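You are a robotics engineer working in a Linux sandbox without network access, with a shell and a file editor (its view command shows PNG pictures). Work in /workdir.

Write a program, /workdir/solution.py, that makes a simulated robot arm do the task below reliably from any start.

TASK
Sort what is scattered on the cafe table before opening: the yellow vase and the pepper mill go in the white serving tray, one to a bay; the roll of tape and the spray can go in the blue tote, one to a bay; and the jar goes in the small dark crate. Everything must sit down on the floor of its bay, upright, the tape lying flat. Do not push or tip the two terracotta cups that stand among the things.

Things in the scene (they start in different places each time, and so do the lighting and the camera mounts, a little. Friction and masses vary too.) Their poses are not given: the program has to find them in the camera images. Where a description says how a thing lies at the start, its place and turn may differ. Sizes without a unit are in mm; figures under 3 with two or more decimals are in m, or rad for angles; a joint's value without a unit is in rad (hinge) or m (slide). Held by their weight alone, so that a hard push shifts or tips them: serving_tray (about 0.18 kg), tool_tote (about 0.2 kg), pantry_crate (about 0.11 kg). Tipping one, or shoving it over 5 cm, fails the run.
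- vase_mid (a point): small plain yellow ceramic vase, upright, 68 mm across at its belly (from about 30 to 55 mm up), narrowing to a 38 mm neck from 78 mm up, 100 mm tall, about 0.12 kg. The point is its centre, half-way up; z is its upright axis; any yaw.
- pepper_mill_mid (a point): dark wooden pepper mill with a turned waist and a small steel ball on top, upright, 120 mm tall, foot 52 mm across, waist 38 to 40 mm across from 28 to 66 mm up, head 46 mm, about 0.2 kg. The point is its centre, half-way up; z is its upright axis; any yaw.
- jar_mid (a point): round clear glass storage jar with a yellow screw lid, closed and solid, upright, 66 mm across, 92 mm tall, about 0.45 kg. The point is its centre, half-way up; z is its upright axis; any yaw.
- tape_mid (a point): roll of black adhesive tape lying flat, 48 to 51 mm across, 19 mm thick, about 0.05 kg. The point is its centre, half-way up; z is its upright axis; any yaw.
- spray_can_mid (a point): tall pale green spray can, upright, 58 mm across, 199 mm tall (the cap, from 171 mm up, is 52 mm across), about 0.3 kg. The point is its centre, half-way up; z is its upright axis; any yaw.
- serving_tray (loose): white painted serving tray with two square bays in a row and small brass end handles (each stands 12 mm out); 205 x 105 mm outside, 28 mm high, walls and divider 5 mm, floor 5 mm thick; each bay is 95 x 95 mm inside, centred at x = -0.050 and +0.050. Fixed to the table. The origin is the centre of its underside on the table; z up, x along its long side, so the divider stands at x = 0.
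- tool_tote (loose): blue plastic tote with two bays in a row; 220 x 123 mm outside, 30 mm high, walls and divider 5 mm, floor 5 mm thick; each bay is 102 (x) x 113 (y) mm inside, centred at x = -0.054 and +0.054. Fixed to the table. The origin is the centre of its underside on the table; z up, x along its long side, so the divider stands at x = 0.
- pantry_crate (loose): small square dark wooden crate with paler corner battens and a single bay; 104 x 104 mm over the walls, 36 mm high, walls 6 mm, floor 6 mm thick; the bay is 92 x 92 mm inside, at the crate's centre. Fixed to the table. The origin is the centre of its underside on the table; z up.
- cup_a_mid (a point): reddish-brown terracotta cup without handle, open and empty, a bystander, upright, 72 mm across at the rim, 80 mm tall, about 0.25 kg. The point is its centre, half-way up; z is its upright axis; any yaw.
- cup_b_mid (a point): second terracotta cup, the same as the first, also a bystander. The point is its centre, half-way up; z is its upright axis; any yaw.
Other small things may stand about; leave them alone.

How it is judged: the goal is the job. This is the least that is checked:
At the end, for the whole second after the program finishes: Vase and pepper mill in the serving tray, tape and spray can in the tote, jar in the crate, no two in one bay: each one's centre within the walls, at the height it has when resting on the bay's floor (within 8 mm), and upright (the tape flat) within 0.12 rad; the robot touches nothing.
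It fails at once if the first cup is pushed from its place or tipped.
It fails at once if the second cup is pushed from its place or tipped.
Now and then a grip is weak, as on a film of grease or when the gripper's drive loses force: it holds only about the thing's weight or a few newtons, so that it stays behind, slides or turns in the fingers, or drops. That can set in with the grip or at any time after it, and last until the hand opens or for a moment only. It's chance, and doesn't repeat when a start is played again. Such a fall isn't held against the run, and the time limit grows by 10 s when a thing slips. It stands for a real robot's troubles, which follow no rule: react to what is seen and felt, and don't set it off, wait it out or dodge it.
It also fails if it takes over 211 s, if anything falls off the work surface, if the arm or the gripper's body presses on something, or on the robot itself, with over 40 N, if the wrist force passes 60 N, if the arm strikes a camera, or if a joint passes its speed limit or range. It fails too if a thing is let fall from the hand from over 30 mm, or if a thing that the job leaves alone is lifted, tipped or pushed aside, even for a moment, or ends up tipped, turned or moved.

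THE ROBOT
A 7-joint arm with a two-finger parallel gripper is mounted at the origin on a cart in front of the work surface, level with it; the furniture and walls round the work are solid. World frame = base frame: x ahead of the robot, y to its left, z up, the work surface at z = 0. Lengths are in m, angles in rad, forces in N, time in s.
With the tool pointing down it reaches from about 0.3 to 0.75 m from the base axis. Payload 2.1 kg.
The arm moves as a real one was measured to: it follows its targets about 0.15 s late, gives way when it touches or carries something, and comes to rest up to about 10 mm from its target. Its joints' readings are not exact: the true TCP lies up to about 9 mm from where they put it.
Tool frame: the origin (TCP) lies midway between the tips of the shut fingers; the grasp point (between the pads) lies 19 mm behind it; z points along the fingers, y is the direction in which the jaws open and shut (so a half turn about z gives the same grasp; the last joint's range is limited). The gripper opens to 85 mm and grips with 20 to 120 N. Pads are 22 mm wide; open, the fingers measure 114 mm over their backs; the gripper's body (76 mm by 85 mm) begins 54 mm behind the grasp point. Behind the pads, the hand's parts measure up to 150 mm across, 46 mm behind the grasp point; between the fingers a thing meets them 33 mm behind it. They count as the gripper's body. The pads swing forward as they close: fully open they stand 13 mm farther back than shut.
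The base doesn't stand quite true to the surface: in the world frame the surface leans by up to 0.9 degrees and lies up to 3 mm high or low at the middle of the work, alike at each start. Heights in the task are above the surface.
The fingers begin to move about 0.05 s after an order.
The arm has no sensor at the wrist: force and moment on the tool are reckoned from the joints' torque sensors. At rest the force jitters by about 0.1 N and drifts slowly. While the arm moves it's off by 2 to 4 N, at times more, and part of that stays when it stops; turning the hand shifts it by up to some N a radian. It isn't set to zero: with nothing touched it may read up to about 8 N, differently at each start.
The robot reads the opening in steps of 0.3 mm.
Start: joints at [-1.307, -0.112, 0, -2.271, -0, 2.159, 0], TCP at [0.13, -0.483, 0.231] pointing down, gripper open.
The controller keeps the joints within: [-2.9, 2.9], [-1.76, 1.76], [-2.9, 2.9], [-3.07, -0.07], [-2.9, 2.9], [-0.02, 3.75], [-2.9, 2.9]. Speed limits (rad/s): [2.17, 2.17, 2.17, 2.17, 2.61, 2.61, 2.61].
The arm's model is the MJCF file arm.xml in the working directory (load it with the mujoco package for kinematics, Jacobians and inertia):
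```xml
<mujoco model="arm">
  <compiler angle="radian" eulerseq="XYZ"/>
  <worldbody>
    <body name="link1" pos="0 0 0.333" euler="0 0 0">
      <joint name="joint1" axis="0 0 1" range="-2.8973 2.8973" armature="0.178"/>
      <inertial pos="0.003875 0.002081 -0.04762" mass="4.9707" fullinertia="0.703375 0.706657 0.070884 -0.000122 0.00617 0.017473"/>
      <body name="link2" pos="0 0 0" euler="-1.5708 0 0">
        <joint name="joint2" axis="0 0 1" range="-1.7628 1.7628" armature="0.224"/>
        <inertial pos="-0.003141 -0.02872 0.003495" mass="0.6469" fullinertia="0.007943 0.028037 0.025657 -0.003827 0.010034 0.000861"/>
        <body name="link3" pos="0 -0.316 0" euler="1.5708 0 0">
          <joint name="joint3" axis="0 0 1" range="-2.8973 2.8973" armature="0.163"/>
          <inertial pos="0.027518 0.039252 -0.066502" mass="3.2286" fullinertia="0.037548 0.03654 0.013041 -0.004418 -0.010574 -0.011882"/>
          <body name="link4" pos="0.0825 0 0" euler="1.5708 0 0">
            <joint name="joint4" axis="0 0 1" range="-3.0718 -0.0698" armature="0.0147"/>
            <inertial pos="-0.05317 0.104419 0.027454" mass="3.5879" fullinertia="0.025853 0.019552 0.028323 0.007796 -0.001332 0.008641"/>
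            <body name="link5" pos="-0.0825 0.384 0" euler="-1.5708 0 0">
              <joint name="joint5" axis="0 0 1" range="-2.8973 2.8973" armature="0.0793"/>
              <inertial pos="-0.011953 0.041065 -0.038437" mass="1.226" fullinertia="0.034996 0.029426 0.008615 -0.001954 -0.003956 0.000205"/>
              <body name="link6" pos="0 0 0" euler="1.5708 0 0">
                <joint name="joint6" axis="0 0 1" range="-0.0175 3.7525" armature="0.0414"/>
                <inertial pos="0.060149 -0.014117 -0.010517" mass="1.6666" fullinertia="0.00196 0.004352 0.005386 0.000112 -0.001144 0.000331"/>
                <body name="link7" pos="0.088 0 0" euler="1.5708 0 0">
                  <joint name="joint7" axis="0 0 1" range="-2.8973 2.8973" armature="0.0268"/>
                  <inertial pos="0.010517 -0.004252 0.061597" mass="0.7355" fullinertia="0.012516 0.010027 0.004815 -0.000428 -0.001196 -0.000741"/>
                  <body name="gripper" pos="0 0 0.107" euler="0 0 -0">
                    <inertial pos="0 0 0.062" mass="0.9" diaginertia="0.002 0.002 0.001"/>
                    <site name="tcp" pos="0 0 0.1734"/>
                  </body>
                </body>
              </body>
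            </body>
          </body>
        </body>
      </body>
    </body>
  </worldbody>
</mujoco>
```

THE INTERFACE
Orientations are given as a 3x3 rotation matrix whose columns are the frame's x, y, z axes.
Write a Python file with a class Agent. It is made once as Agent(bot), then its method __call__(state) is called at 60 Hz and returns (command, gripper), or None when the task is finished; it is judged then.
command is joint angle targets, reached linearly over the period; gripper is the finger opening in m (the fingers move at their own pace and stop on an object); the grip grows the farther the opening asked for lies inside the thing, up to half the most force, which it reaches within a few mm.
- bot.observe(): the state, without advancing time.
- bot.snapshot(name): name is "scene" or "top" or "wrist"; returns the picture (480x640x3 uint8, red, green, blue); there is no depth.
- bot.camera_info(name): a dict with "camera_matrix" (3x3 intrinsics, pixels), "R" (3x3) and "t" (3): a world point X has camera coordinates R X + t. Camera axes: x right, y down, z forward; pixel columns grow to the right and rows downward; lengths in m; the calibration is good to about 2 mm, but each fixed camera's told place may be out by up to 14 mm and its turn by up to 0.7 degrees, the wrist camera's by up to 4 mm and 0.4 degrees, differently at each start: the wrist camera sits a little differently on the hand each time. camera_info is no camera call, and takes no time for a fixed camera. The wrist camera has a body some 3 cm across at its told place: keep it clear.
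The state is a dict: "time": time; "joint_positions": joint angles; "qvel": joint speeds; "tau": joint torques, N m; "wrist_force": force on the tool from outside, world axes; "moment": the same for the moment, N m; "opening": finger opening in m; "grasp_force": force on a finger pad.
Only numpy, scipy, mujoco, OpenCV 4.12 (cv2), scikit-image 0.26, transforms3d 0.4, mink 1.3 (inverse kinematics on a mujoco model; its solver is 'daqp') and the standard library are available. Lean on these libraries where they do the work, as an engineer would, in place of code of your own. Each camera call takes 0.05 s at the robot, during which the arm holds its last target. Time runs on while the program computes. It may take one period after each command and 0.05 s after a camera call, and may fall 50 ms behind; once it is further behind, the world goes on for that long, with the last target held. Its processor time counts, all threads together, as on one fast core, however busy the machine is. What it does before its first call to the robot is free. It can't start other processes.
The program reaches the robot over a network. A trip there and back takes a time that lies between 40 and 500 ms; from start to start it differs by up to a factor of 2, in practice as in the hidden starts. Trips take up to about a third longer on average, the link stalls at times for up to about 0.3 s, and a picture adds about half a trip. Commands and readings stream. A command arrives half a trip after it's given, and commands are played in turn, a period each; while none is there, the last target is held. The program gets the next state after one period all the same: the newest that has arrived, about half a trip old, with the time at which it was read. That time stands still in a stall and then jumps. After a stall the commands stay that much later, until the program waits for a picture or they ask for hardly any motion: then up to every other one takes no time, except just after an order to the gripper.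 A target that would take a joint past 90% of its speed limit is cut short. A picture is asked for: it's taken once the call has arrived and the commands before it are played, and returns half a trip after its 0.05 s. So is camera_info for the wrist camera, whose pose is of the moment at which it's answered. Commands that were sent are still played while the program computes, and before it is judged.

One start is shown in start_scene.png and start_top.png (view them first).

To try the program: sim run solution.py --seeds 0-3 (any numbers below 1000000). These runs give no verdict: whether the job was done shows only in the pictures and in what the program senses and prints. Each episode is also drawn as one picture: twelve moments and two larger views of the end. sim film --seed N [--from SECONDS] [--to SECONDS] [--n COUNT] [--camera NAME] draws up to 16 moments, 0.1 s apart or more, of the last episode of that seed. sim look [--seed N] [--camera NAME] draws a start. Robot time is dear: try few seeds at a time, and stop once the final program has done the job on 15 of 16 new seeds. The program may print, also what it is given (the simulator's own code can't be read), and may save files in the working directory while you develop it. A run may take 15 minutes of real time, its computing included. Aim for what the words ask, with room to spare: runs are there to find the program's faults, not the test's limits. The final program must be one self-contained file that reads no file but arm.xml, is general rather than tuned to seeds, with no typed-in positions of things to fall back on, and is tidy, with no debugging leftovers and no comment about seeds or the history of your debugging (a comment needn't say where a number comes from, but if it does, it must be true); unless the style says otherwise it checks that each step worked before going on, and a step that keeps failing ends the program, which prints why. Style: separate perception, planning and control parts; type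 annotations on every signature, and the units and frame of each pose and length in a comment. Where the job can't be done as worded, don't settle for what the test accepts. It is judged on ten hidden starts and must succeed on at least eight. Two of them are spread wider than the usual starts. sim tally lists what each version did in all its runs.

View /workdir/start_scene.png

View /workdir/start_top.png

```bash
cd /workdir; ls -la; sim --help; nproc; python -V; cat arm.xml | head -5
```

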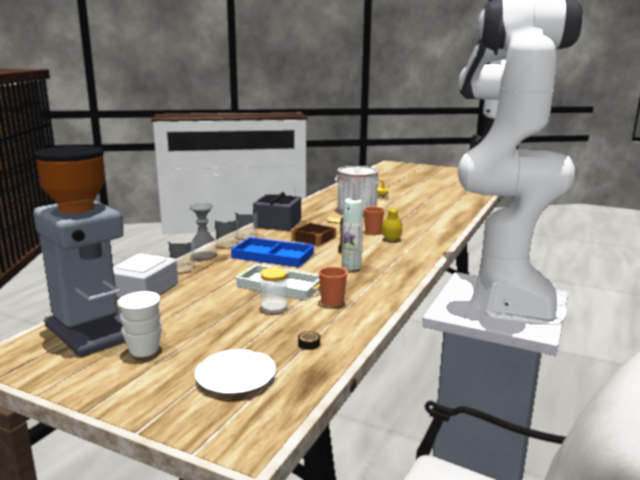

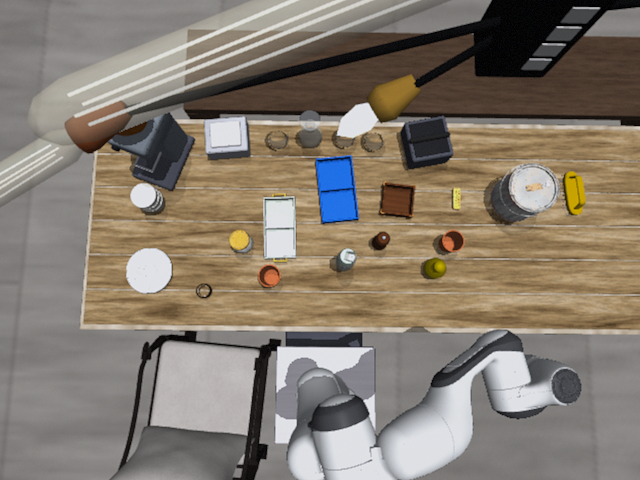

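```text
total 848
drwxr-xr-x  3 agent agent   4096 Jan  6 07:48 .
drwxr-xr-x 23 root  root    4096 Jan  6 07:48 ..
-rw-r--r--  1 agent agent   2534 Jan  1  1970 arm.xml
drwxr-xr-x  2 agent agent   4096 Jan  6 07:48 pics
-rw-r--r--  1 agent agent 403178 Jan  1  1970 start_scene.png
-rw-r--r--  1 agent agent 444616 Jan  1  1970 start_top.png
usage: sim [-h] {run,look,film,tally} ...

positional arguments:
  {run,look,film,tally}

options:
  -h, --help            show this help message and exit
4
Python 3.13.15
<mujoco model="arm">
  <compiler angle="radian" eulerseq="XYZ"/>
  <worldbody>
    <body name="link1" pos="0 0 0.333" euler="0 0 0">
      <joint name="joint1" axis="0 0 1" range="-2.8973 2.8973" armature="0.178"/>
```

```bash
cd /workdir; for c in run look film tally; do sim $c --help; done; ls pics; sim look --seed 1 --camera wrist; sim look --seed 1
```

```text
usage: sim run [-h] [--seeds SEEDS] [--film] program

positional arguments:
  program

options:
  -h, --help     show this help message and exit
  --seeds SEEDS
  --film
usage: sim look [-h] [--seed SEED] [--camera CAMERA]

options:
  -h, --help       show this help message and exit
  --seed SEED
  --camera CAMERA
usage: sim film [-h] [--seed SEED] [--from START] [--to STOP] [--n N]
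                [--camera CAMERA]

options:
  -h, --help       show this help message and exit
  --seed SEED
  --from START
  --to STOP
  --n N
  --camera CAMERA
usage: sim tally [-h] [program]

positional arguments:
  program

options:
  -h, --help  show this help message and exit
picture: /workdir/pics/look_1.png
picture: /workdir/pics/look_2.png
```

View /workdir/pics/look_1.png

View /workdir/pics/look_2.png

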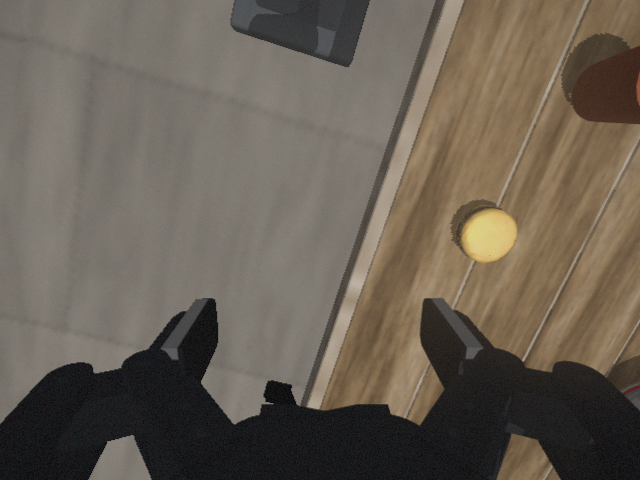

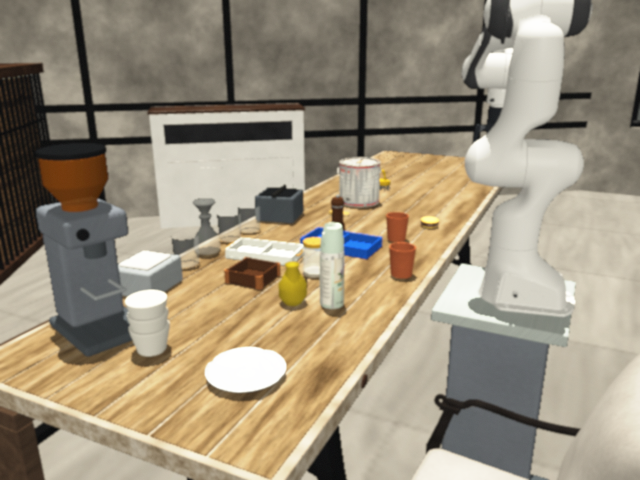

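```bash
cd /workdir; mkdir -p dev/looks; time (for s in 0 1 2 3 4 5 6 7 8 9 10 11; do p=$(sim look --seed $s --camera top | awk '{print $2}'); cp $p dev/looks/top_$s.png; done)
python -c "
import cv2,numpy as np
ims=[cv2.resize(cv2.imread(f'dev/looks/top_{s}.png')[90:350,100:600],None,fx=1.3,fy=1.3,interpolation=cv2.INTER_CUBIC) for s in range(12)]
cv2.imwrite('dev/m.png',np.vstack([np.hstack(ims[i*3:i*3+3]) for i in range(4)]))"
```

View /workdir/dev/m.png

```text

real	0m27.164s
user	0m0.329s
sys	0m0.063s
```

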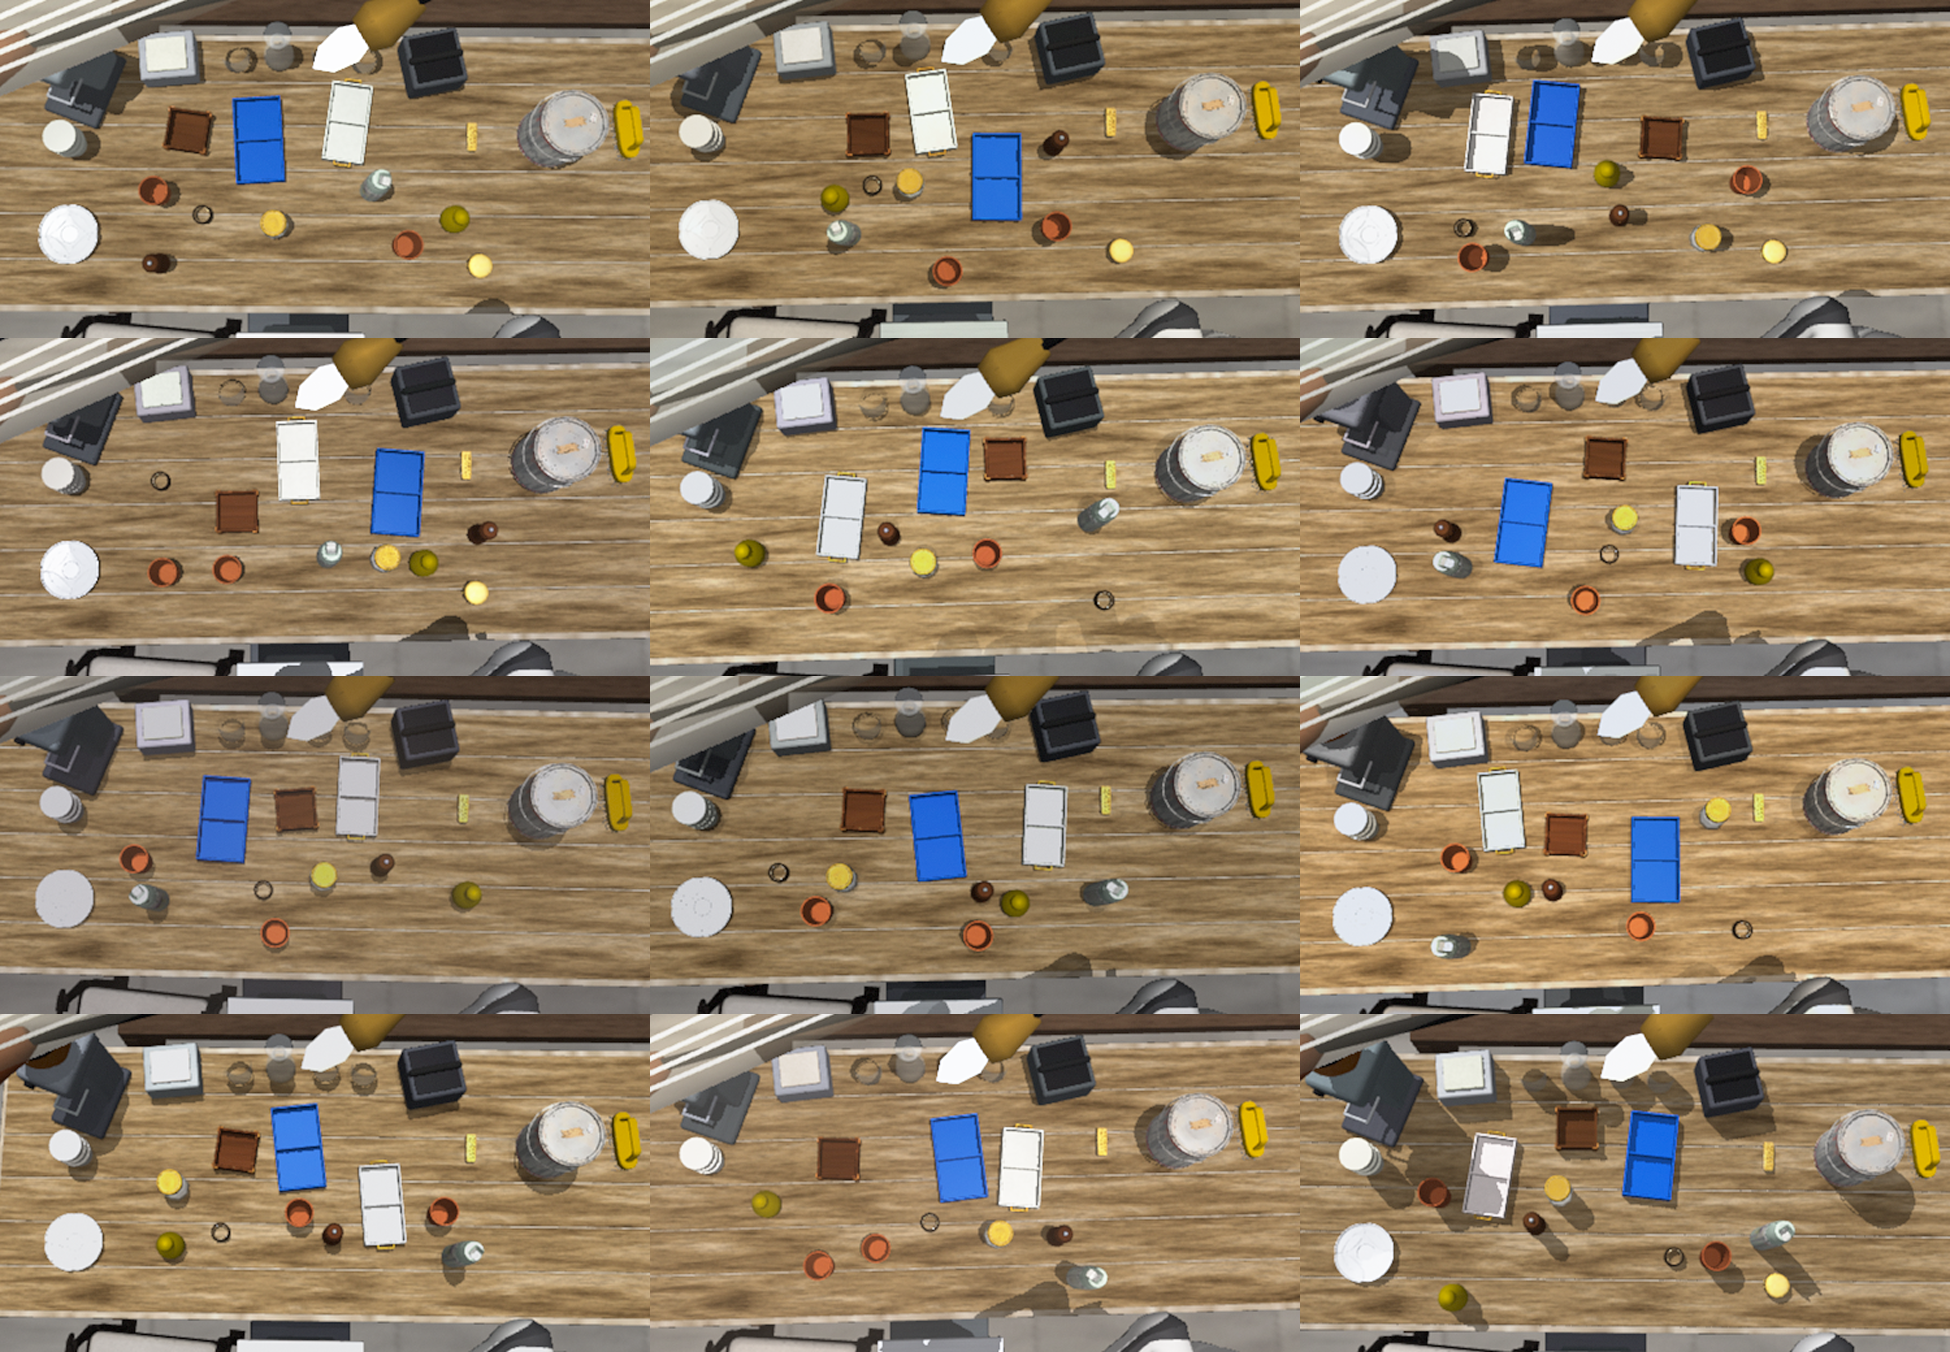

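```bash
cd /workdir; mkdir -p dev/data; cat > dev/probe.py <<'EOF'
import numpy as np, mujoco, pickle, time, os
from scipy.spatial.transform import Rotation as Rot
m=mujoco.MjModel.from_xml_path('arm.xml'); d=mujoco.MjData(m)
def fk(q):
    d.qpos[:]=q; mujoco.mj_kinematics(m,d); mujoco.mj_comPos(m,d)
    return d.site_xpos[0].copy(), d.site_xmat[0].reshape(3,3).copy()
def ik(p,R,q):
    q=q.copy(); J=np.zeros((6,7))
    for i in range(100):
        pp,RR=fk(q); e=np.r_[p-pp,Rot.from_matrix(R@RR.T).as_rotvec()]
        if np.abs(e).max()<1e-5 and abs(q[2])<1e-3: break
        mujoco.mj_jacSite(m,d,J[:3],J[3:],0)
        Ji=J.T@np.linalg.inv(J@J.T+1e-5*np.eye(6))
        n=np.zeros(7); n[2]=-q[2]
        dq=Ji@e+(np.eye(7)-Ji@J)@n
        q+=dq*min(1,0.3/np.abs(dq).max())
    return q
def down(y): return Rot.from_euler('z',y).as_matrix()@np.diag([1,-1,-1.])
class Agent:
    def __init__(s,bot):
        s.bot=bot; s.g=s.run(); s.log=[]; s.shots=[]
    def __call__(s,st):
        s.st=st
        r=next(s.g,None)
        if r is not None: s.log.append((dict(st),r))
        return r
    def shot(s,n):
        t0=s.bot.observe()['time']
        im=s.bot.snapshot(n); t1=s.bot.observe()['time']; ci=s.bot.camera_info(n); st=s.bot.observe()
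        s.shots.append(dict(name=n,im=im,ci=ci,st=dict(st),cmd=s.q.copy()))
        p,R=fk(st['joint_positions'])
        c=-ci['R'].T@ci['t']
        print(n,t0,t1,st['time'],'cam',c.round(4))
        if n=='wrist': print(' rel',(R.T@(c-p)).round(4),Rot.from_matrix(R.T@ci['R'].T).as_rotvec().round(4),'err',((p-fk(s.q)[0])*1e3).round(1),st['wrist_force'].round(1))
    def run(s):
        s.q=np.array(s.st['joint_positions']); print(s.st, fk(s.q))
        for n in ('top','scene','wrist'):
            s.shot(n); print(s.shots[-1]['ci'])
        for p,y in [((.4,-.3,.33),0),((.4,0,.33),0),((.4,.3,.33),0),((.55,.2,.28),np.pi/2),((.55,0,.28),np.pi/2),((.5,-.2,.28),-np.pi/2),((.45,0,.25),-np.pi/2)]:
            q1=ik(np.array(p),down(y),s.q); q0=s.q.copy(); print(q1.round(2))
            T=max(1.5,np.abs(q1-q0).max()/1.0); N=int(T*60)
            for i in range(1,N+1):
                u=i/N; s.q=q0+(q1-q0)*(10*u**3-15*u**4+6*u**5); yield s.q,0.085
            for i in range(50): yield s.q,0.085
            s.shot('wrist')
        for w in (0.06,0.04,0.0):
            for i in range(60): yield s.q,w
            s.shot('wrist')
        s.shot('top'); s.shot('scene')
        pickle.dump((s.shots,s.log),open(f'dev/data/probe_{int(time.time()*1000)}.pkl','wb'))
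EOF
time sim run dev/probe.py --seeds 0; ls dev/data
```

```text
seed 0: ran (28.06 s)
  peaks (forces smoothed over 0.04 s; joint_speed as a share of its limit): {'wrist_N': 1.69, 'joint_speed': 0.71}
  printed:
    {'time': 0.0, 'joint_positions': array([-1.30700940e+00, -1.12469476e-01,  1.82612951e-05, -2.27285902e+00,
           -5.28722322e-08,  2.15916335e+00,  1.81334201e-05]), 'qvel': array([-0.00135749, -0.00137485, -0.00079828, -0.00063609,  0.00050925,
            0.001944  ,  0.00031955]), 'tau': array([ -1.14822179, -27.62213749,  -1.21258511,  24.78897076,
             0.38777979,   3.21474934,   0.09072504]), 'wrist_force': array([ 1.59831536,  1.83906885, -3.001793  ]), 'moment': array([ 0.29711938, -0.12343392,  0.08102045]), 'grasp_force': 0.0, 'opening': 0.08543999999999999} (array([ 0.13017556, -0.48193811,  0.23081344]), array([[ 2.60738994e-01, -9.65409280e-01, -3.14711496e-04],
           [-9.65408553e-01, -2.60739184e-01,  1.18512949e-03],
           [-1.22619262e-03, -5.18430084e-06, -9.99999248e-01]]))
    top 0.0 0.1833 0.1833 cam [0.3226 0.0038 1.5357]
    {'camera_matrix': array([[464.06364709,   0.        , 325.99800414],
           [  0.        , 464.06364709, 239.99652707],
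           [  0.        ,   0.        ,   1.        ]]), 'R': array([[-0.00304333, -0.99995356, -0.00914407],
           [-0.99331364,  0.00407817, -0.11537494],
           [ 0.11540687,  0.0087318 , -0.99327993]]), 't': array([0.01878231, 0.49757023, 1.48814073])}
    scene 0.1833 0.4417 0.4417 cam [-0.151   1.3295  0.6196]
    {'camera_matrix': array([[571.54747703,   0.        , 323.12470286],
           [  0.        , 571.54747703, 237.77600622],
           [  0.        ,   0.        ,   1.        ]]), 'R': array([[-0.91772521, -0.39644391, -0.02475216],
           [-0.11603948,  0.32717177, -0.93781313],
           [ 0.37988852, -0.85778252, -0.34625693]]), 't': array([0.40386092, 0.12854346, 1.41232497])}
    wrist 0.4417 0.7083 0.8833 cam [ 0.1064 -0.4157  0.3732]
     rel [-0.0704  0.0056 -0.1423] [-0.2231  0.2227 -1.5592] err [ 0. -0.  0.] [ 1.5  1.6 -3. ]
    {'camera_matrix': array([[343.68216144,   0.        , 311.8041643 ],
           [  0.        , 343.68216144, 236.65429834],
           [  0.        ,   0.        ,   1.        ]]), 'R': array([[ 9.65437087e-01,  2.60636126e-01, -2.03060543e-04],
           [ 2.50336739e-01, -9.27069128e-01,  2.79059758e-01],
           [ 7.25448031e-02, -2.69465473e-01, -9.60273716e-01]]), 't': array([ 0.00564924, -0.51613567,  0.23866925])}
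    [-0.64 -0.19  0.   -2.09  0.    1.91 -0.64]
    wrist 3.2083 3.475 3.625 cam [ 0.3316 -0.3053  0.4676]
     rel [-0.0704  0.0056 -0.1423] [-0.2231  0.2227 -1.5592] err [ 3.4 -2.3 -4.1] [-7.1 -2.3 -4. ]
    [-0.   -0.5   0.   -2.38  0.    1.88 -0.  ]
    wrist 5.9667 6.2333 6.3917 cam [ 0.3336 -0.0077  0.4706]
     rel [-0.0704  0.0056 -0.1423] [-0.2231  0.2228 -1.5592] err [ 3.1 -2.2 -2.1] [-7.7 -2.9 -3.9]
    [ 0.64 -0.19  0.   -2.09  0.    1.91  0.64]
    wrist 8.725 8.9833 9.125 cam [0.3271 0.2897 0.4707]
     rel [-0.0704  0.0056 -0.1423] [-0.2231  0.2227 -1.5592] err [-2.8 -4.5 -1.8] [-8.5 -3.  -2.7]
    [ 0.35  0.1  -0.   -1.89  0.    1.99 -1.22]
    wrist 11.8083 12.0667 12.2333 cam [0.5494 0.1279 0.422 ]
     rel [-0.0704  0.0056 -0.1423] [-0.2231  0.2228 -1.5592] err [-6.5 -2.3 -0.6] [ -4.4 -13.6  -4.3]
    [ 0.   -0.01 -0.   -2.02 -0.    2.01 -1.57]
    wrist 14.5667 14.85 14.9833 cam [ 0.5579 -0.0699  0.4195]
     rel [-0.0704  0.0056 -0.1423] [-0.2231  0.2228 -1.5592] err [-0.5  0.5 -2.6] [ -4.8 -13.5  -3.5]
    [-0.38 -0.04 -0.   -2.06 -0.    2.02  1.19]
    wrist 18.5833 18.85 19.0 cam [ 0.4963 -0.1305  0.4203]
     rel [-0.0704  0.0056 -0.1423] [-0.2231  0.2227 -1.5592] err [-0.8  0.8 -2.9] [ 3.7  1.  -3.3]
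    [-0.   -0.28  0.   -2.4   0.    2.12  1.57]
    wrist 21.3333 21.5917 21.75 cam [0.4457 0.0695 0.3896]
     rel [-0.0704  0.0056 -0.1423] [-0.2231  0.2228 -1.5592] err [-2.1 -1.4 -2.6] [ 2.7  2.1 -3.8]
    wrist 22.7583 23.025 23.1667 cam [0.4457 0.0695 0.3896]
     rel [-0.0704  0.0056 -0.1423] [-0.2231  0.2228 -1.5592] err [-2.1 -1.3 -2.6] [ 2.9  1.8 -3.7]
    wrist 24.0583 24.5833 24.7333 cam [0.4457 0.0695 0.3896]
     rel [-0.0704  0.0056 -0.1423] [-0.2231  0.2228 -1.5592] err [-2.1 -1.4 -2.6] [ 2.6  1.6 -3.6]
    wrist 25.7167 26.0 26.1583 cam [0.4457 0.0695 0.3896]
     rel [-0.0704  0.0056 -0.1423] [-0.2231  0.2228 -1.5592] err [-2.1 -1.4 -2.6] [ 2.8  1.5 -3.8]
    top 26.1583 26.4333 26.4333 cam [0.3226 0.0038 1.5357]
    scene 26.4333 26.6917 26.6917 cam [-0.151   1.3295  0.6196]
seed 0 drawn, picture: /workdir/pics/film_1_0.png
1 run
probe_1799222003532.pkl

real	0m26.358s
user	0m0.019s
sys	0m0.008s
```

```bash
cd /workdir; python -c "
import cv2,numpy as np,pickle,glob
sh,log=pickle.load(open(glob.glob('dev/data/probe*')[0],'rb'))
ims=[s['im'][...,::-1] for s in sh[3:12]]
cv2.imwrite('dev/m.png',np.vstack([np.hstack(ims[i*3:i*3+3]) for i in range(3)]))
ims=[sh[i]['im'][...,::-1] for i in (0,1,12,13,14,2)]
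cv2.imwrite('dev/m2.png',np.vstack([np.hstack(ims[i*3:i*3+3]) for i in range(2)]))
"
```

View /workdir/dev/m.png

View /workdir/dev/m2.png

View /workdir/pics/film_1_0.png

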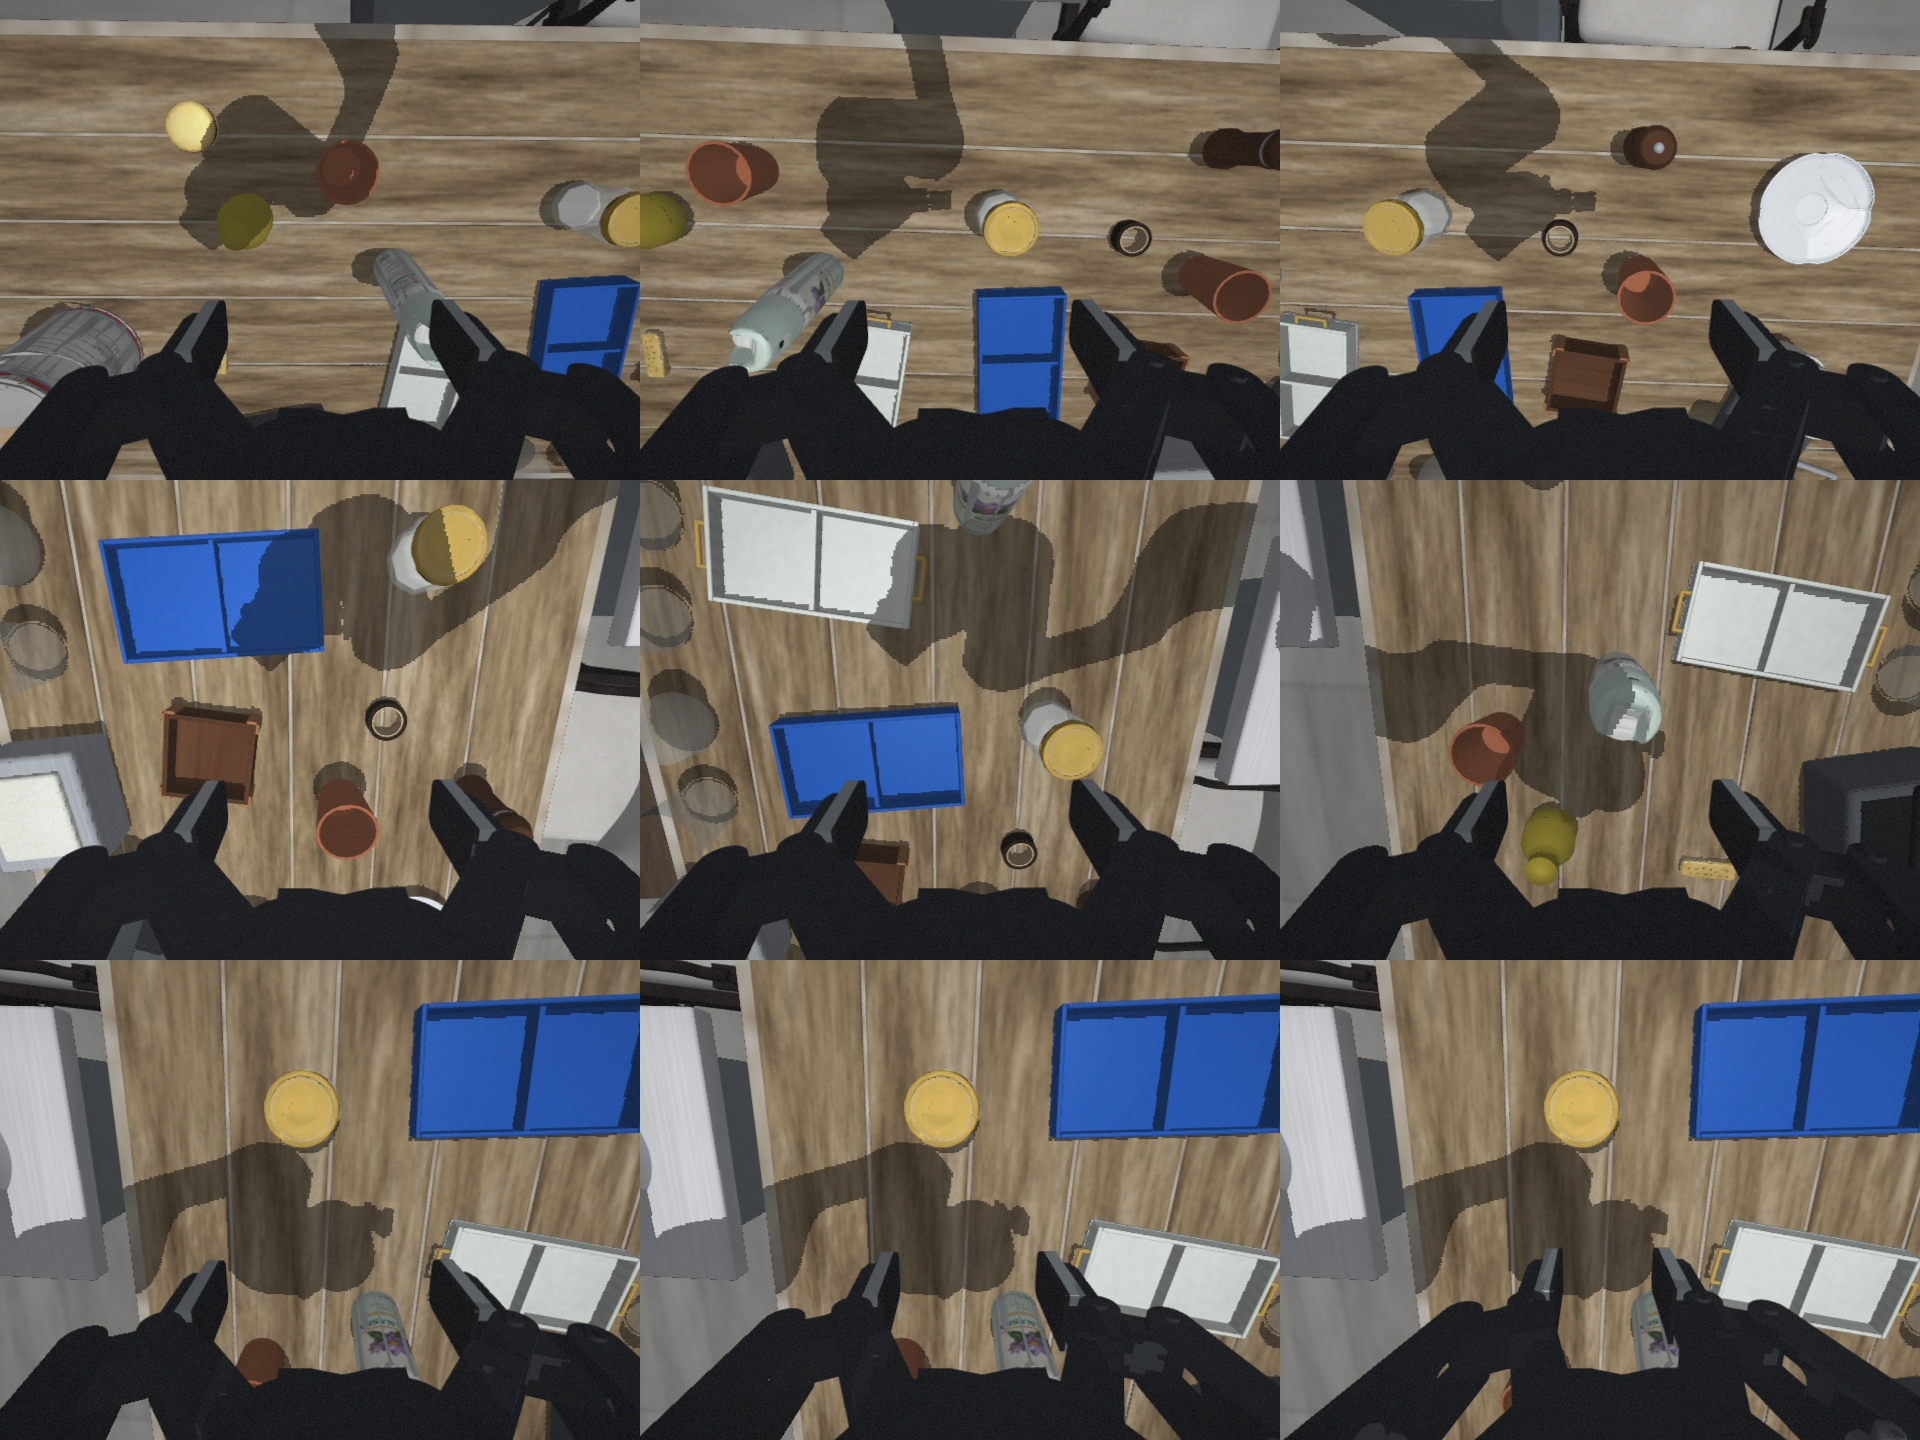

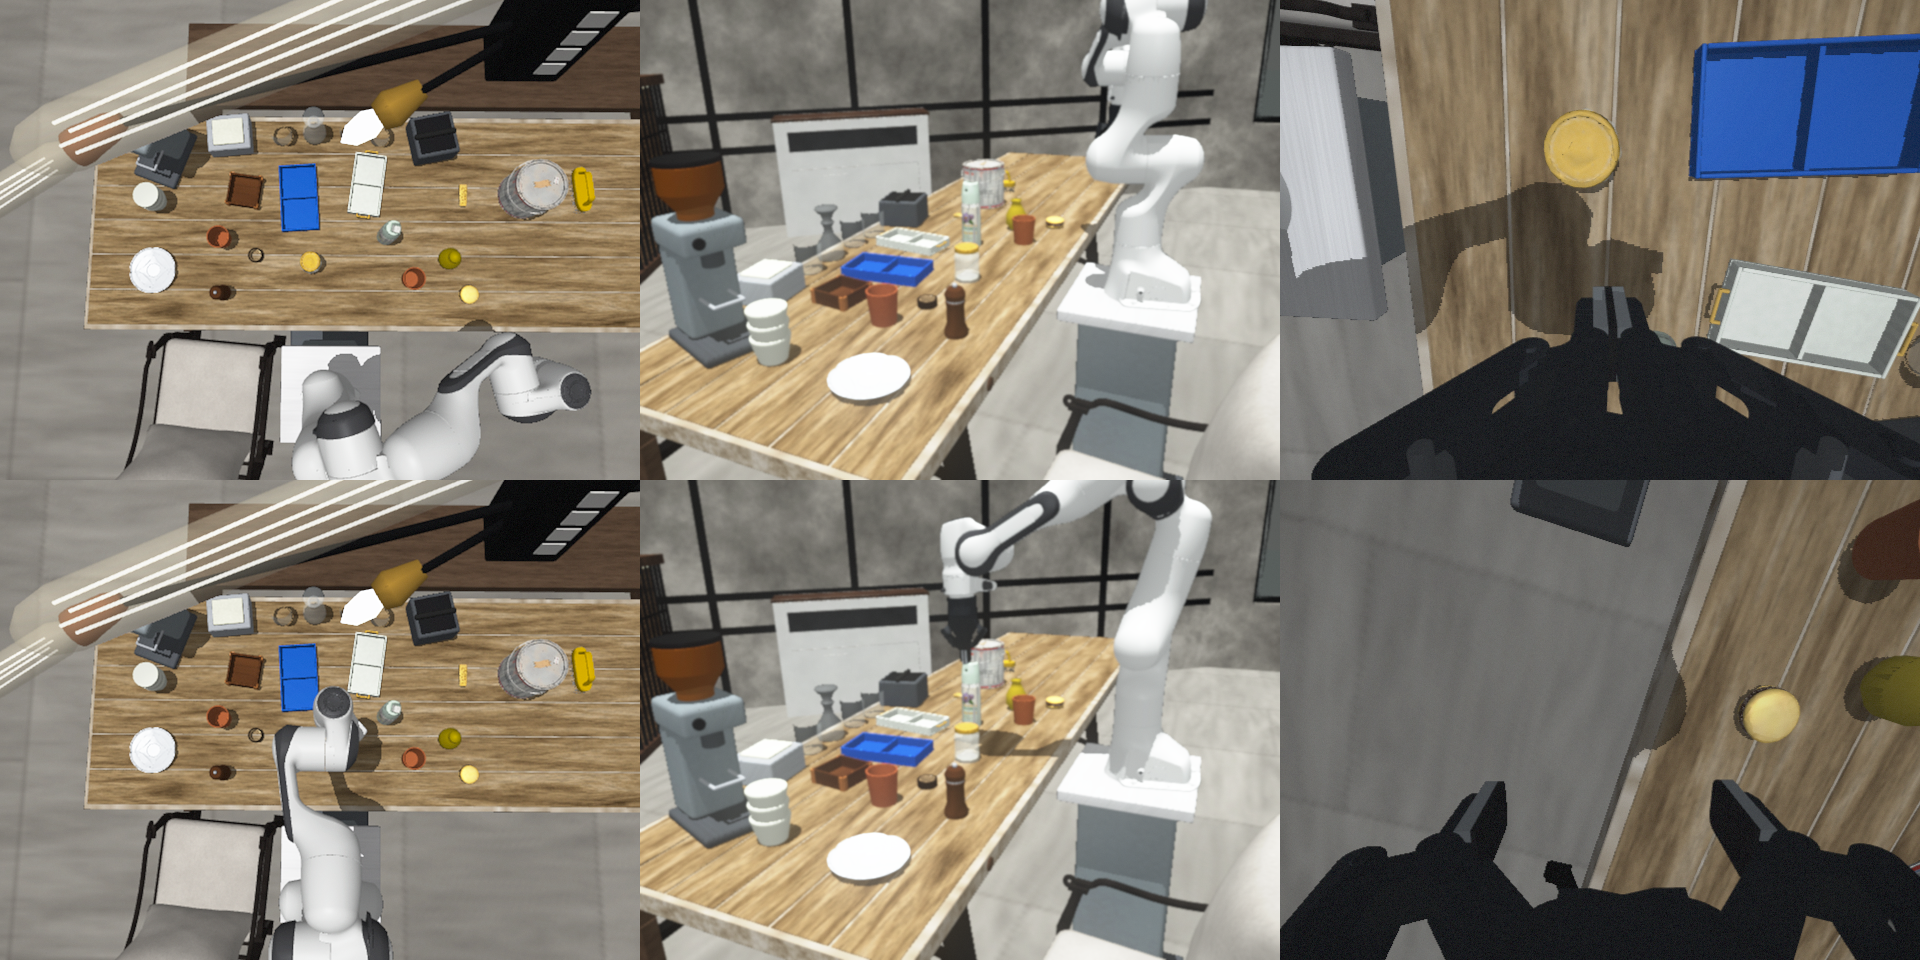

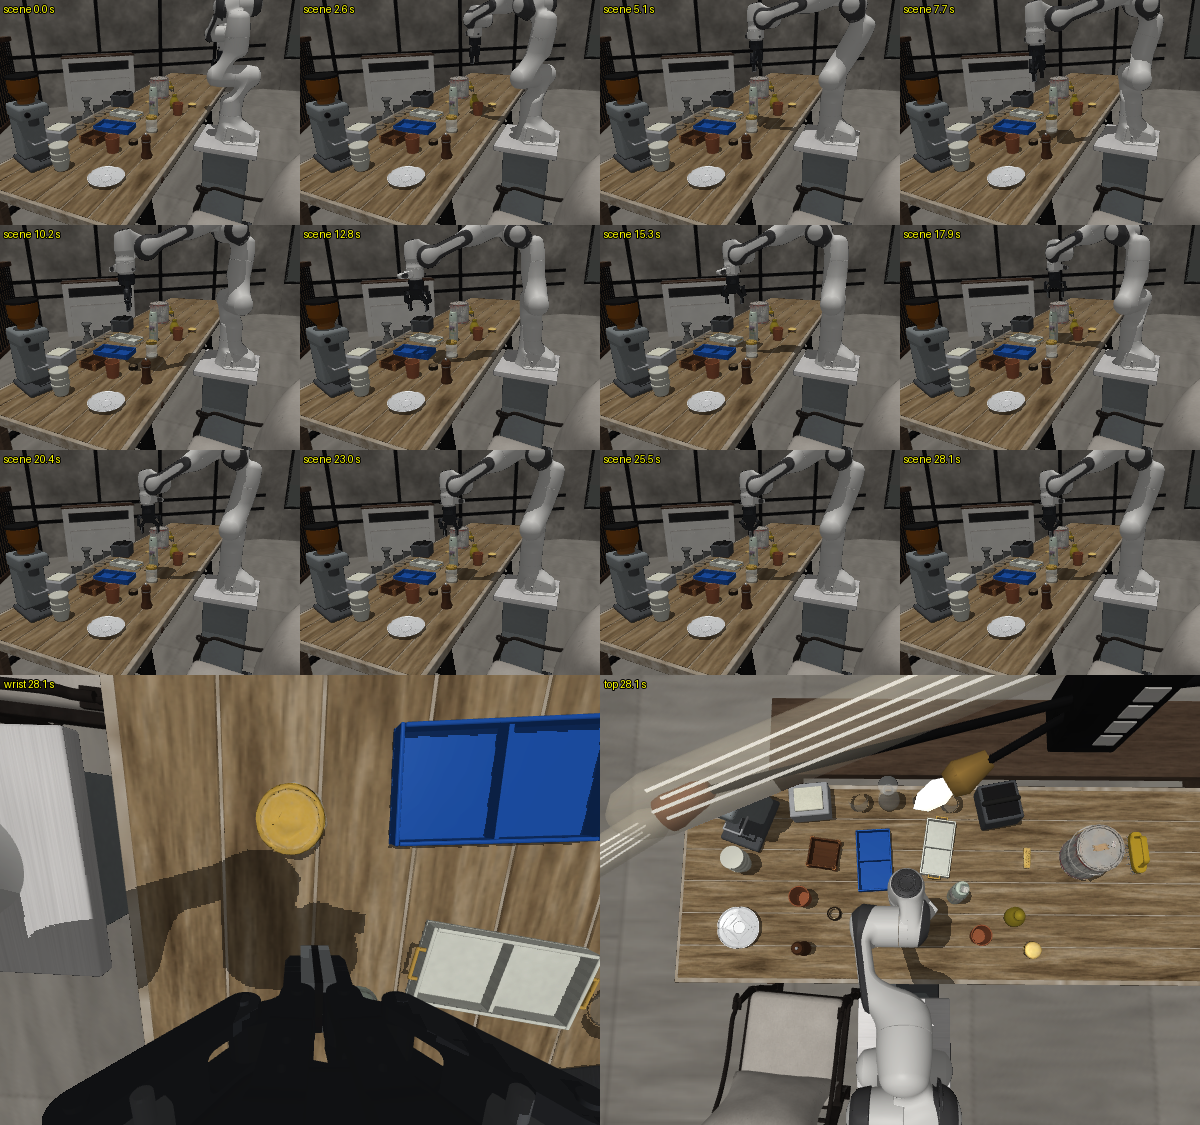

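```bash
cd /workdir; python - <<'EOF'
import re
s=open('dev/probe.py').read()
i=s.index("    def run(s):")
s=s[:i]+'''    def run(s):
        s.q=np.array(s.st['joint_positions'])
        s.shot('top'); s.shot('wrist')
        H=np.pi/2
        for p,y in [((.42,-.36,.34),-H),((.42,-.14,.34),-H),((.42,.08,.34),-H),((.42,.30,.34),-H),((.56,.25,.32),H),((.56,0.03,.32),H),((.56,-.2,.32),H)]:
            q1=ik(np.array(p),down(y),s.q); q0=s.q.copy()
            T=max(1.0,np.abs(q1-q0).max()/1.15); N=int(T*60)
            for i in range(1,N+1):
                u=i/N; s.q=q0+(q1-q0)*(10*u**3-15*u**4+6*u**5); yield s.q,0.085
            for i in range(25): yield s.q,0.085
            s.shot('wrist')
        pickle.dump((s.shots,s.log),open(f'dev/data/survey_{int(time.time()*1000)}.pkl','wb'))
'''
open('dev/probe2.py','w').write(s)
EOF
time sim run dev/probe2.py --seeds 1-6 | grep -E "seed|rel|peaks|top|Err|err" | awk 'NR<200' | grep -vE "drawn" | cut -c1-150; ls dev/data; python -c "import matplotlib" 
```

```text
seed 1: ran (16.25 s)
  peaks (forces smoothed over 0.04 s; joint_speed as a share of its limit): {'wrist_N': 3.44, 'joint_speed': 0.81}
    top 0.0 0.1667 0.1667 cam [ 0.3124 -0.0038  1.5248]
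     rel [-0.0704  0.0056 -0.1423] [-0.2231  0.2228 -1.5592] err [-0. -0.  0.] [-0.1 -2.4 -0.7]
     rel [-0.0704  0.0056 -0.1423] [-0.2231  0.2228 -1.5592] err [-0.5 -0.1 -2.2] [-1.  -2.5 -1.3]
     rel [-0.0704  0.0056 -0.1423] [-0.2231  0.2228 -1.5592] err [-4.3 -0.3 -1. ] [-1.  -1.7 -1.6]
     rel [-0.0704  0.0056 -0.1423] [-0.2231  0.2228 -1.5592] err [-0.6 -2.1 -2.1] [-1.  -2.9 -0.7]
     rel [-0.0703  0.0056 -0.1423] [-0.2231  0.2228 -1.5592] err [-1.  -2.8 -2.9] [-1.8 -2.7 -0.5]
     rel [-0.0704  0.0056 -0.1423] [-0.2231  0.2227 -1.5592] err [-2.5  0.3 -1.4] [-4.5  7.6 -0.9]
     rel [-0.0704  0.0056 -0.1423] [-0.2231  0.2228 -1.5592] err [-0.3  1.  -2.2] [-5.4  7.4 -0.4]
     rel [-0.0704  0.0056 -0.1423] [-0.2231  0.2228 -1.5592] err [-3.   2.6 -1.7] [-5.  8. -1.]
seed 2: ran (17.64 s)
  peaks (forces smoothed over 0.04 s; joint_speed as a share of its limit): {'wrist_N': 3.71, 'joint_speed': 0.81}
    top 0.0 0.2667 0.2667 cam [ 0.3058 -0.0155  1.5625]
     rel [-0.0704  0.0056 -0.1423] [-0.2231  0.2228 -1.5592] err [-0.  0. -0.] [ 0.  -0.4 -2.8]
     rel [-0.0703  0.0056 -0.1423] [-0.2231  0.2228 -1.5592] err [-0.6 -0.2 -2.2] [-0.4 -0.8 -3.6]
     rel [-0.0704  0.0056 -0.1423] [-0.2231  0.2228 -1.5592] err [-4.3 -0.3 -1. ] [ 0.8 -0.4 -1.5]
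     rel [-0.0704  0.0056 -0.1423] [-0.2231  0.2228 -1.5592] err [-0.7 -2.1 -2.1] [-0.1 -1.8 -3.4]
     rel [-0.0704  0.0056 -0.1423] [-0.2231  0.2228 -1.5592] err [-0.8 -2.7 -3. ] [-0.4 -0.9 -2.9]
     rel [-0.0704  0.0056 -0.1423] [-0.2231  0.2228 -1.5592] err [-2.4  0.4 -1.4] [-2.6  1.3 -2.4]
     rel [-0.0704  0.0056 -0.1423] [-0.2231  0.2228 -1.5592] err [-0.3  1.  -2.2] [-2.7  1.6 -3.2]
     rel [-0.0704  0.0056 -0.1423] [-0.2231  0.2228 -1.5592] err [-3.1  2.6 -1.6] [-3.9  2.2 -2.3]
seed 3: ran (17.11 s)
  peaks (forces smoothed over 0.04 s; joint_speed as a share of its limit): {'wrist_N': 3.59, 'joint_speed': 0.81}
    top 0.0 0.2083 0.2083 cam [ 0.3201 -0.0154  1.5557]
     rel [-0.0704  0.0056 -0.1423] [-0.2231  0.2228 -1.5592] err [ 0.  0. -0.] [1.1 0.5 1.4]
     rel [-0.0704  0.0056 -0.1423] [-0.2231  0.2228 -1.5592] err [-0.6 -0.2 -2.2] [ 0.7 -0.7 -0.4]
     rel [-0.0704  0.0056 -0.1423] [-0.2231  0.2228 -1.5592] err [-4.3 -0.3 -1. ] [1.2 0.3 0.4]
     rel [-0.0704  0.0056 -0.1423] [-0.2231  0.2228 -1.5592] err [-0.6 -2.2 -2.2] [ 1.1  0.9 -0.2]
     rel [-0.0704  0.0056 -0.1423] [-0.2231  0.2228 -1.5592] err [-0.8 -2.8 -3. ] [ 1.3 -0.5 -0.3]
     rel [-0.0704  0.0056 -0.1423] [-0.2231  0.2228 -1.5592] err [-2.5  0.3 -1.4] [-2.5 -1.8 -1.1]
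     rel [-0.0703  0.0056 -0.1423] [-0.2231  0.2228 -1.5592] err [-0.2  1.  -2.2] [-1.3 -2.   0.2]
     rel [-0.0704  0.0056 -0.1423] [-0.2231  0.2228 -1.5592] err [-3.   2.6 -1.7] [-1.  -2.7 -0.6]
seed 4: ran (17.03 s)
  peaks (forces smoothed over 0.04 s; joint_speed as a share of its limit): {'wrist_N': 4.83, 'joint_speed': 0.81}
    top 0.0 0.2 0.2 cam [ 0.3162 -0.0067  1.5179]
     rel [-0.0704  0.0056 -0.1423] [-0.2231  0.2227 -1.5592] err [-0. -0.  0.] [-3.4 -0.9 -0.6]
     rel [-0.0704  0.0056 -0.1423] [-0.2231  0.2228 -1.5592] err [-0.7 -0.3 -2.2] [-3.8  1.1  0. ]
     rel [-0.0704  0.0056 -0.1423] [-0.2231  0.2228 -1.5592] err [-4.3 -0.3 -1. ] [-2.7  0.5 -0.2]
     rel [-0.0704  0.0056 -0.1423] [-0.2231  0.2228 -1.5592] err [-0.7 -2.1 -2.2] [-2.7  0.6 -0.4]
     rel [-0.0704  0.0056 -0.1423] [-0.2231  0.2228 -1.5592] err [-0.8 -2.7 -3. ] [-1.6  2.2 -1.2]
     rel [-0.0704  0.0056 -0.1423] [-0.2231  0.2227 -1.5592] err [-2.5  0.4 -1.4] [ 4.6  4.1 -0.4]
     rel [-0.0703  0.0056 -0.1423] [-0.2231  0.2228 -1.5592] err [-0.3  1.  -2.2] [ 5.   3.8 -1. ]
     rel [-0.0704  0.0056 -0.1423] [-0.2231  0.2228 -1.5592] err [-3.   2.7 -1.7] [ 5.   3.3 -0.9]
seed 5: ran (17.85 s)
  peaks (forces smoothed over 0.04 s; joint_speed as a share of its limit): {'wrist_N': 4.55, 'joint_speed': 0.81}
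    top 0.0 0.45 0.45 cam [ 0.2932 -0.0083  1.5503]
     rel [-0.0704  0.0056 -0.1423] [-0.2231  0.2228 -1.5592] err [-0. -0.  0.] [-0.  -2.3 -0.5]
     rel [-0.0704  0.0056 -0.1423] [-0.2231  0.2228 -1.5592] err [-0.6 -0.2 -2.2] [ 1.3 -2.8 -0.7]
     rel [-0.0704  0.0056 -0.1423] [-0.2231  0.2228 -1.5592] err [-3.6 -0.5 -1.4] [ 2.5 -2.3  0.4]
     rel [-0.0703  0.0056 -0.1423] [-0.2231  0.2228 -1.5592] err [-0.8 -2.1 -2.1] [ 2.2 -2.3 -0.5]
     rel [-0.0704  0.0056 -0.1423] [-0.2231  0.2228 -1.5592] err [-1.  -2.9 -2.9] [ 2.  -1.8 -0.6]
     rel [-0.0704  0.0056 -0.1423] [-0.2231  0.2228 -1.5592] err [-2.6  0.3 -1.4] [ 1.2 -9.1 -1. ]
     rel [-0.0704  0.0056 -0.1423] [-0.2231  0.2227 -1.5592] err [-0.3  1.1 -2.2] [ 2.1 -9.6 -0.7]
     rel [-0.0703  0.0056 -0.1423] [-0.2231  0.2228 -1.5592] err [-3.5  2.8 -1.5] [  2.4 -10.1  -1.5]
seed 6: ran (16.83 s)
  peaks (forces smoothed over 0.04 s; joint_speed as a share of its limit): {'wrist_N': 6.56, 'joint_speed': 0.81}
    top 0.0 0.175 0.175 cam [ 0.2975 -0.0251  1.5567]
     rel [-0.0704  0.0056 -0.1423] [-0.2231  0.2228 -1.5592] err [ 0.  0. -0.] [-0.4  2.9  0.4]
     rel [-0.0704  0.0056 -0.1423] [-0.2231  0.2227 -1.5592] err [-0.6 -0.2 -2.6] [-0.4  2.   0. ]
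     rel [-0.0704  0.0056 -0.1423] [-0.2231  0.2228 -1.5592] err [-4.2 -0.  -1. ] [ 0.3  2.8 -0.6]
     rel [-0.0704  0.0056 -0.1423] [-0.2231  0.2227 -1.5592] err [-0.6 -1.9 -2.2] [-0.4  3.2 -0.5]
     rel [-0.0704  0.0056 -0.1423] [-0.2231  0.2228 -1.5592] err [-0.9 -2.6 -3. ] [0.2 2.9 0.4]
     rel [-0.0704  0.0056 -0.1423] [-0.2231  0.2228 -1.5592] err [-2.5  0.4 -1.4] [-5.7 -5.5  0.7]
     rel [-0.0704  0.0056 -0.1423] [-0.2231  0.2228 -1.5592] err [-0.1  1.5 -2.2] [-5.7 -6.4 -0.1]
     rel [-0.0704  0.0056 -0.1423] [-0.2231  0.2228 -1.5592] err [-3.   2.7 -1.7] [-5.4 -6.   0.3]
probe_1799222003532.pkl
survey_1799222181782.pkl
survey_1799222182604.pkl
survey_1799222183282.pkl
survey_1799222183468.pkl
survey_1799222197647.pkl
survey_1799222198410.pkl

real	0m43.165s
user	0m0.024s
sys	0m0.014s
Traceback (most recent call last):
  File "<string>", line 1, in <module>
    import matplotlib
ModuleNotFoundError: No module named 'matplotlib'
```

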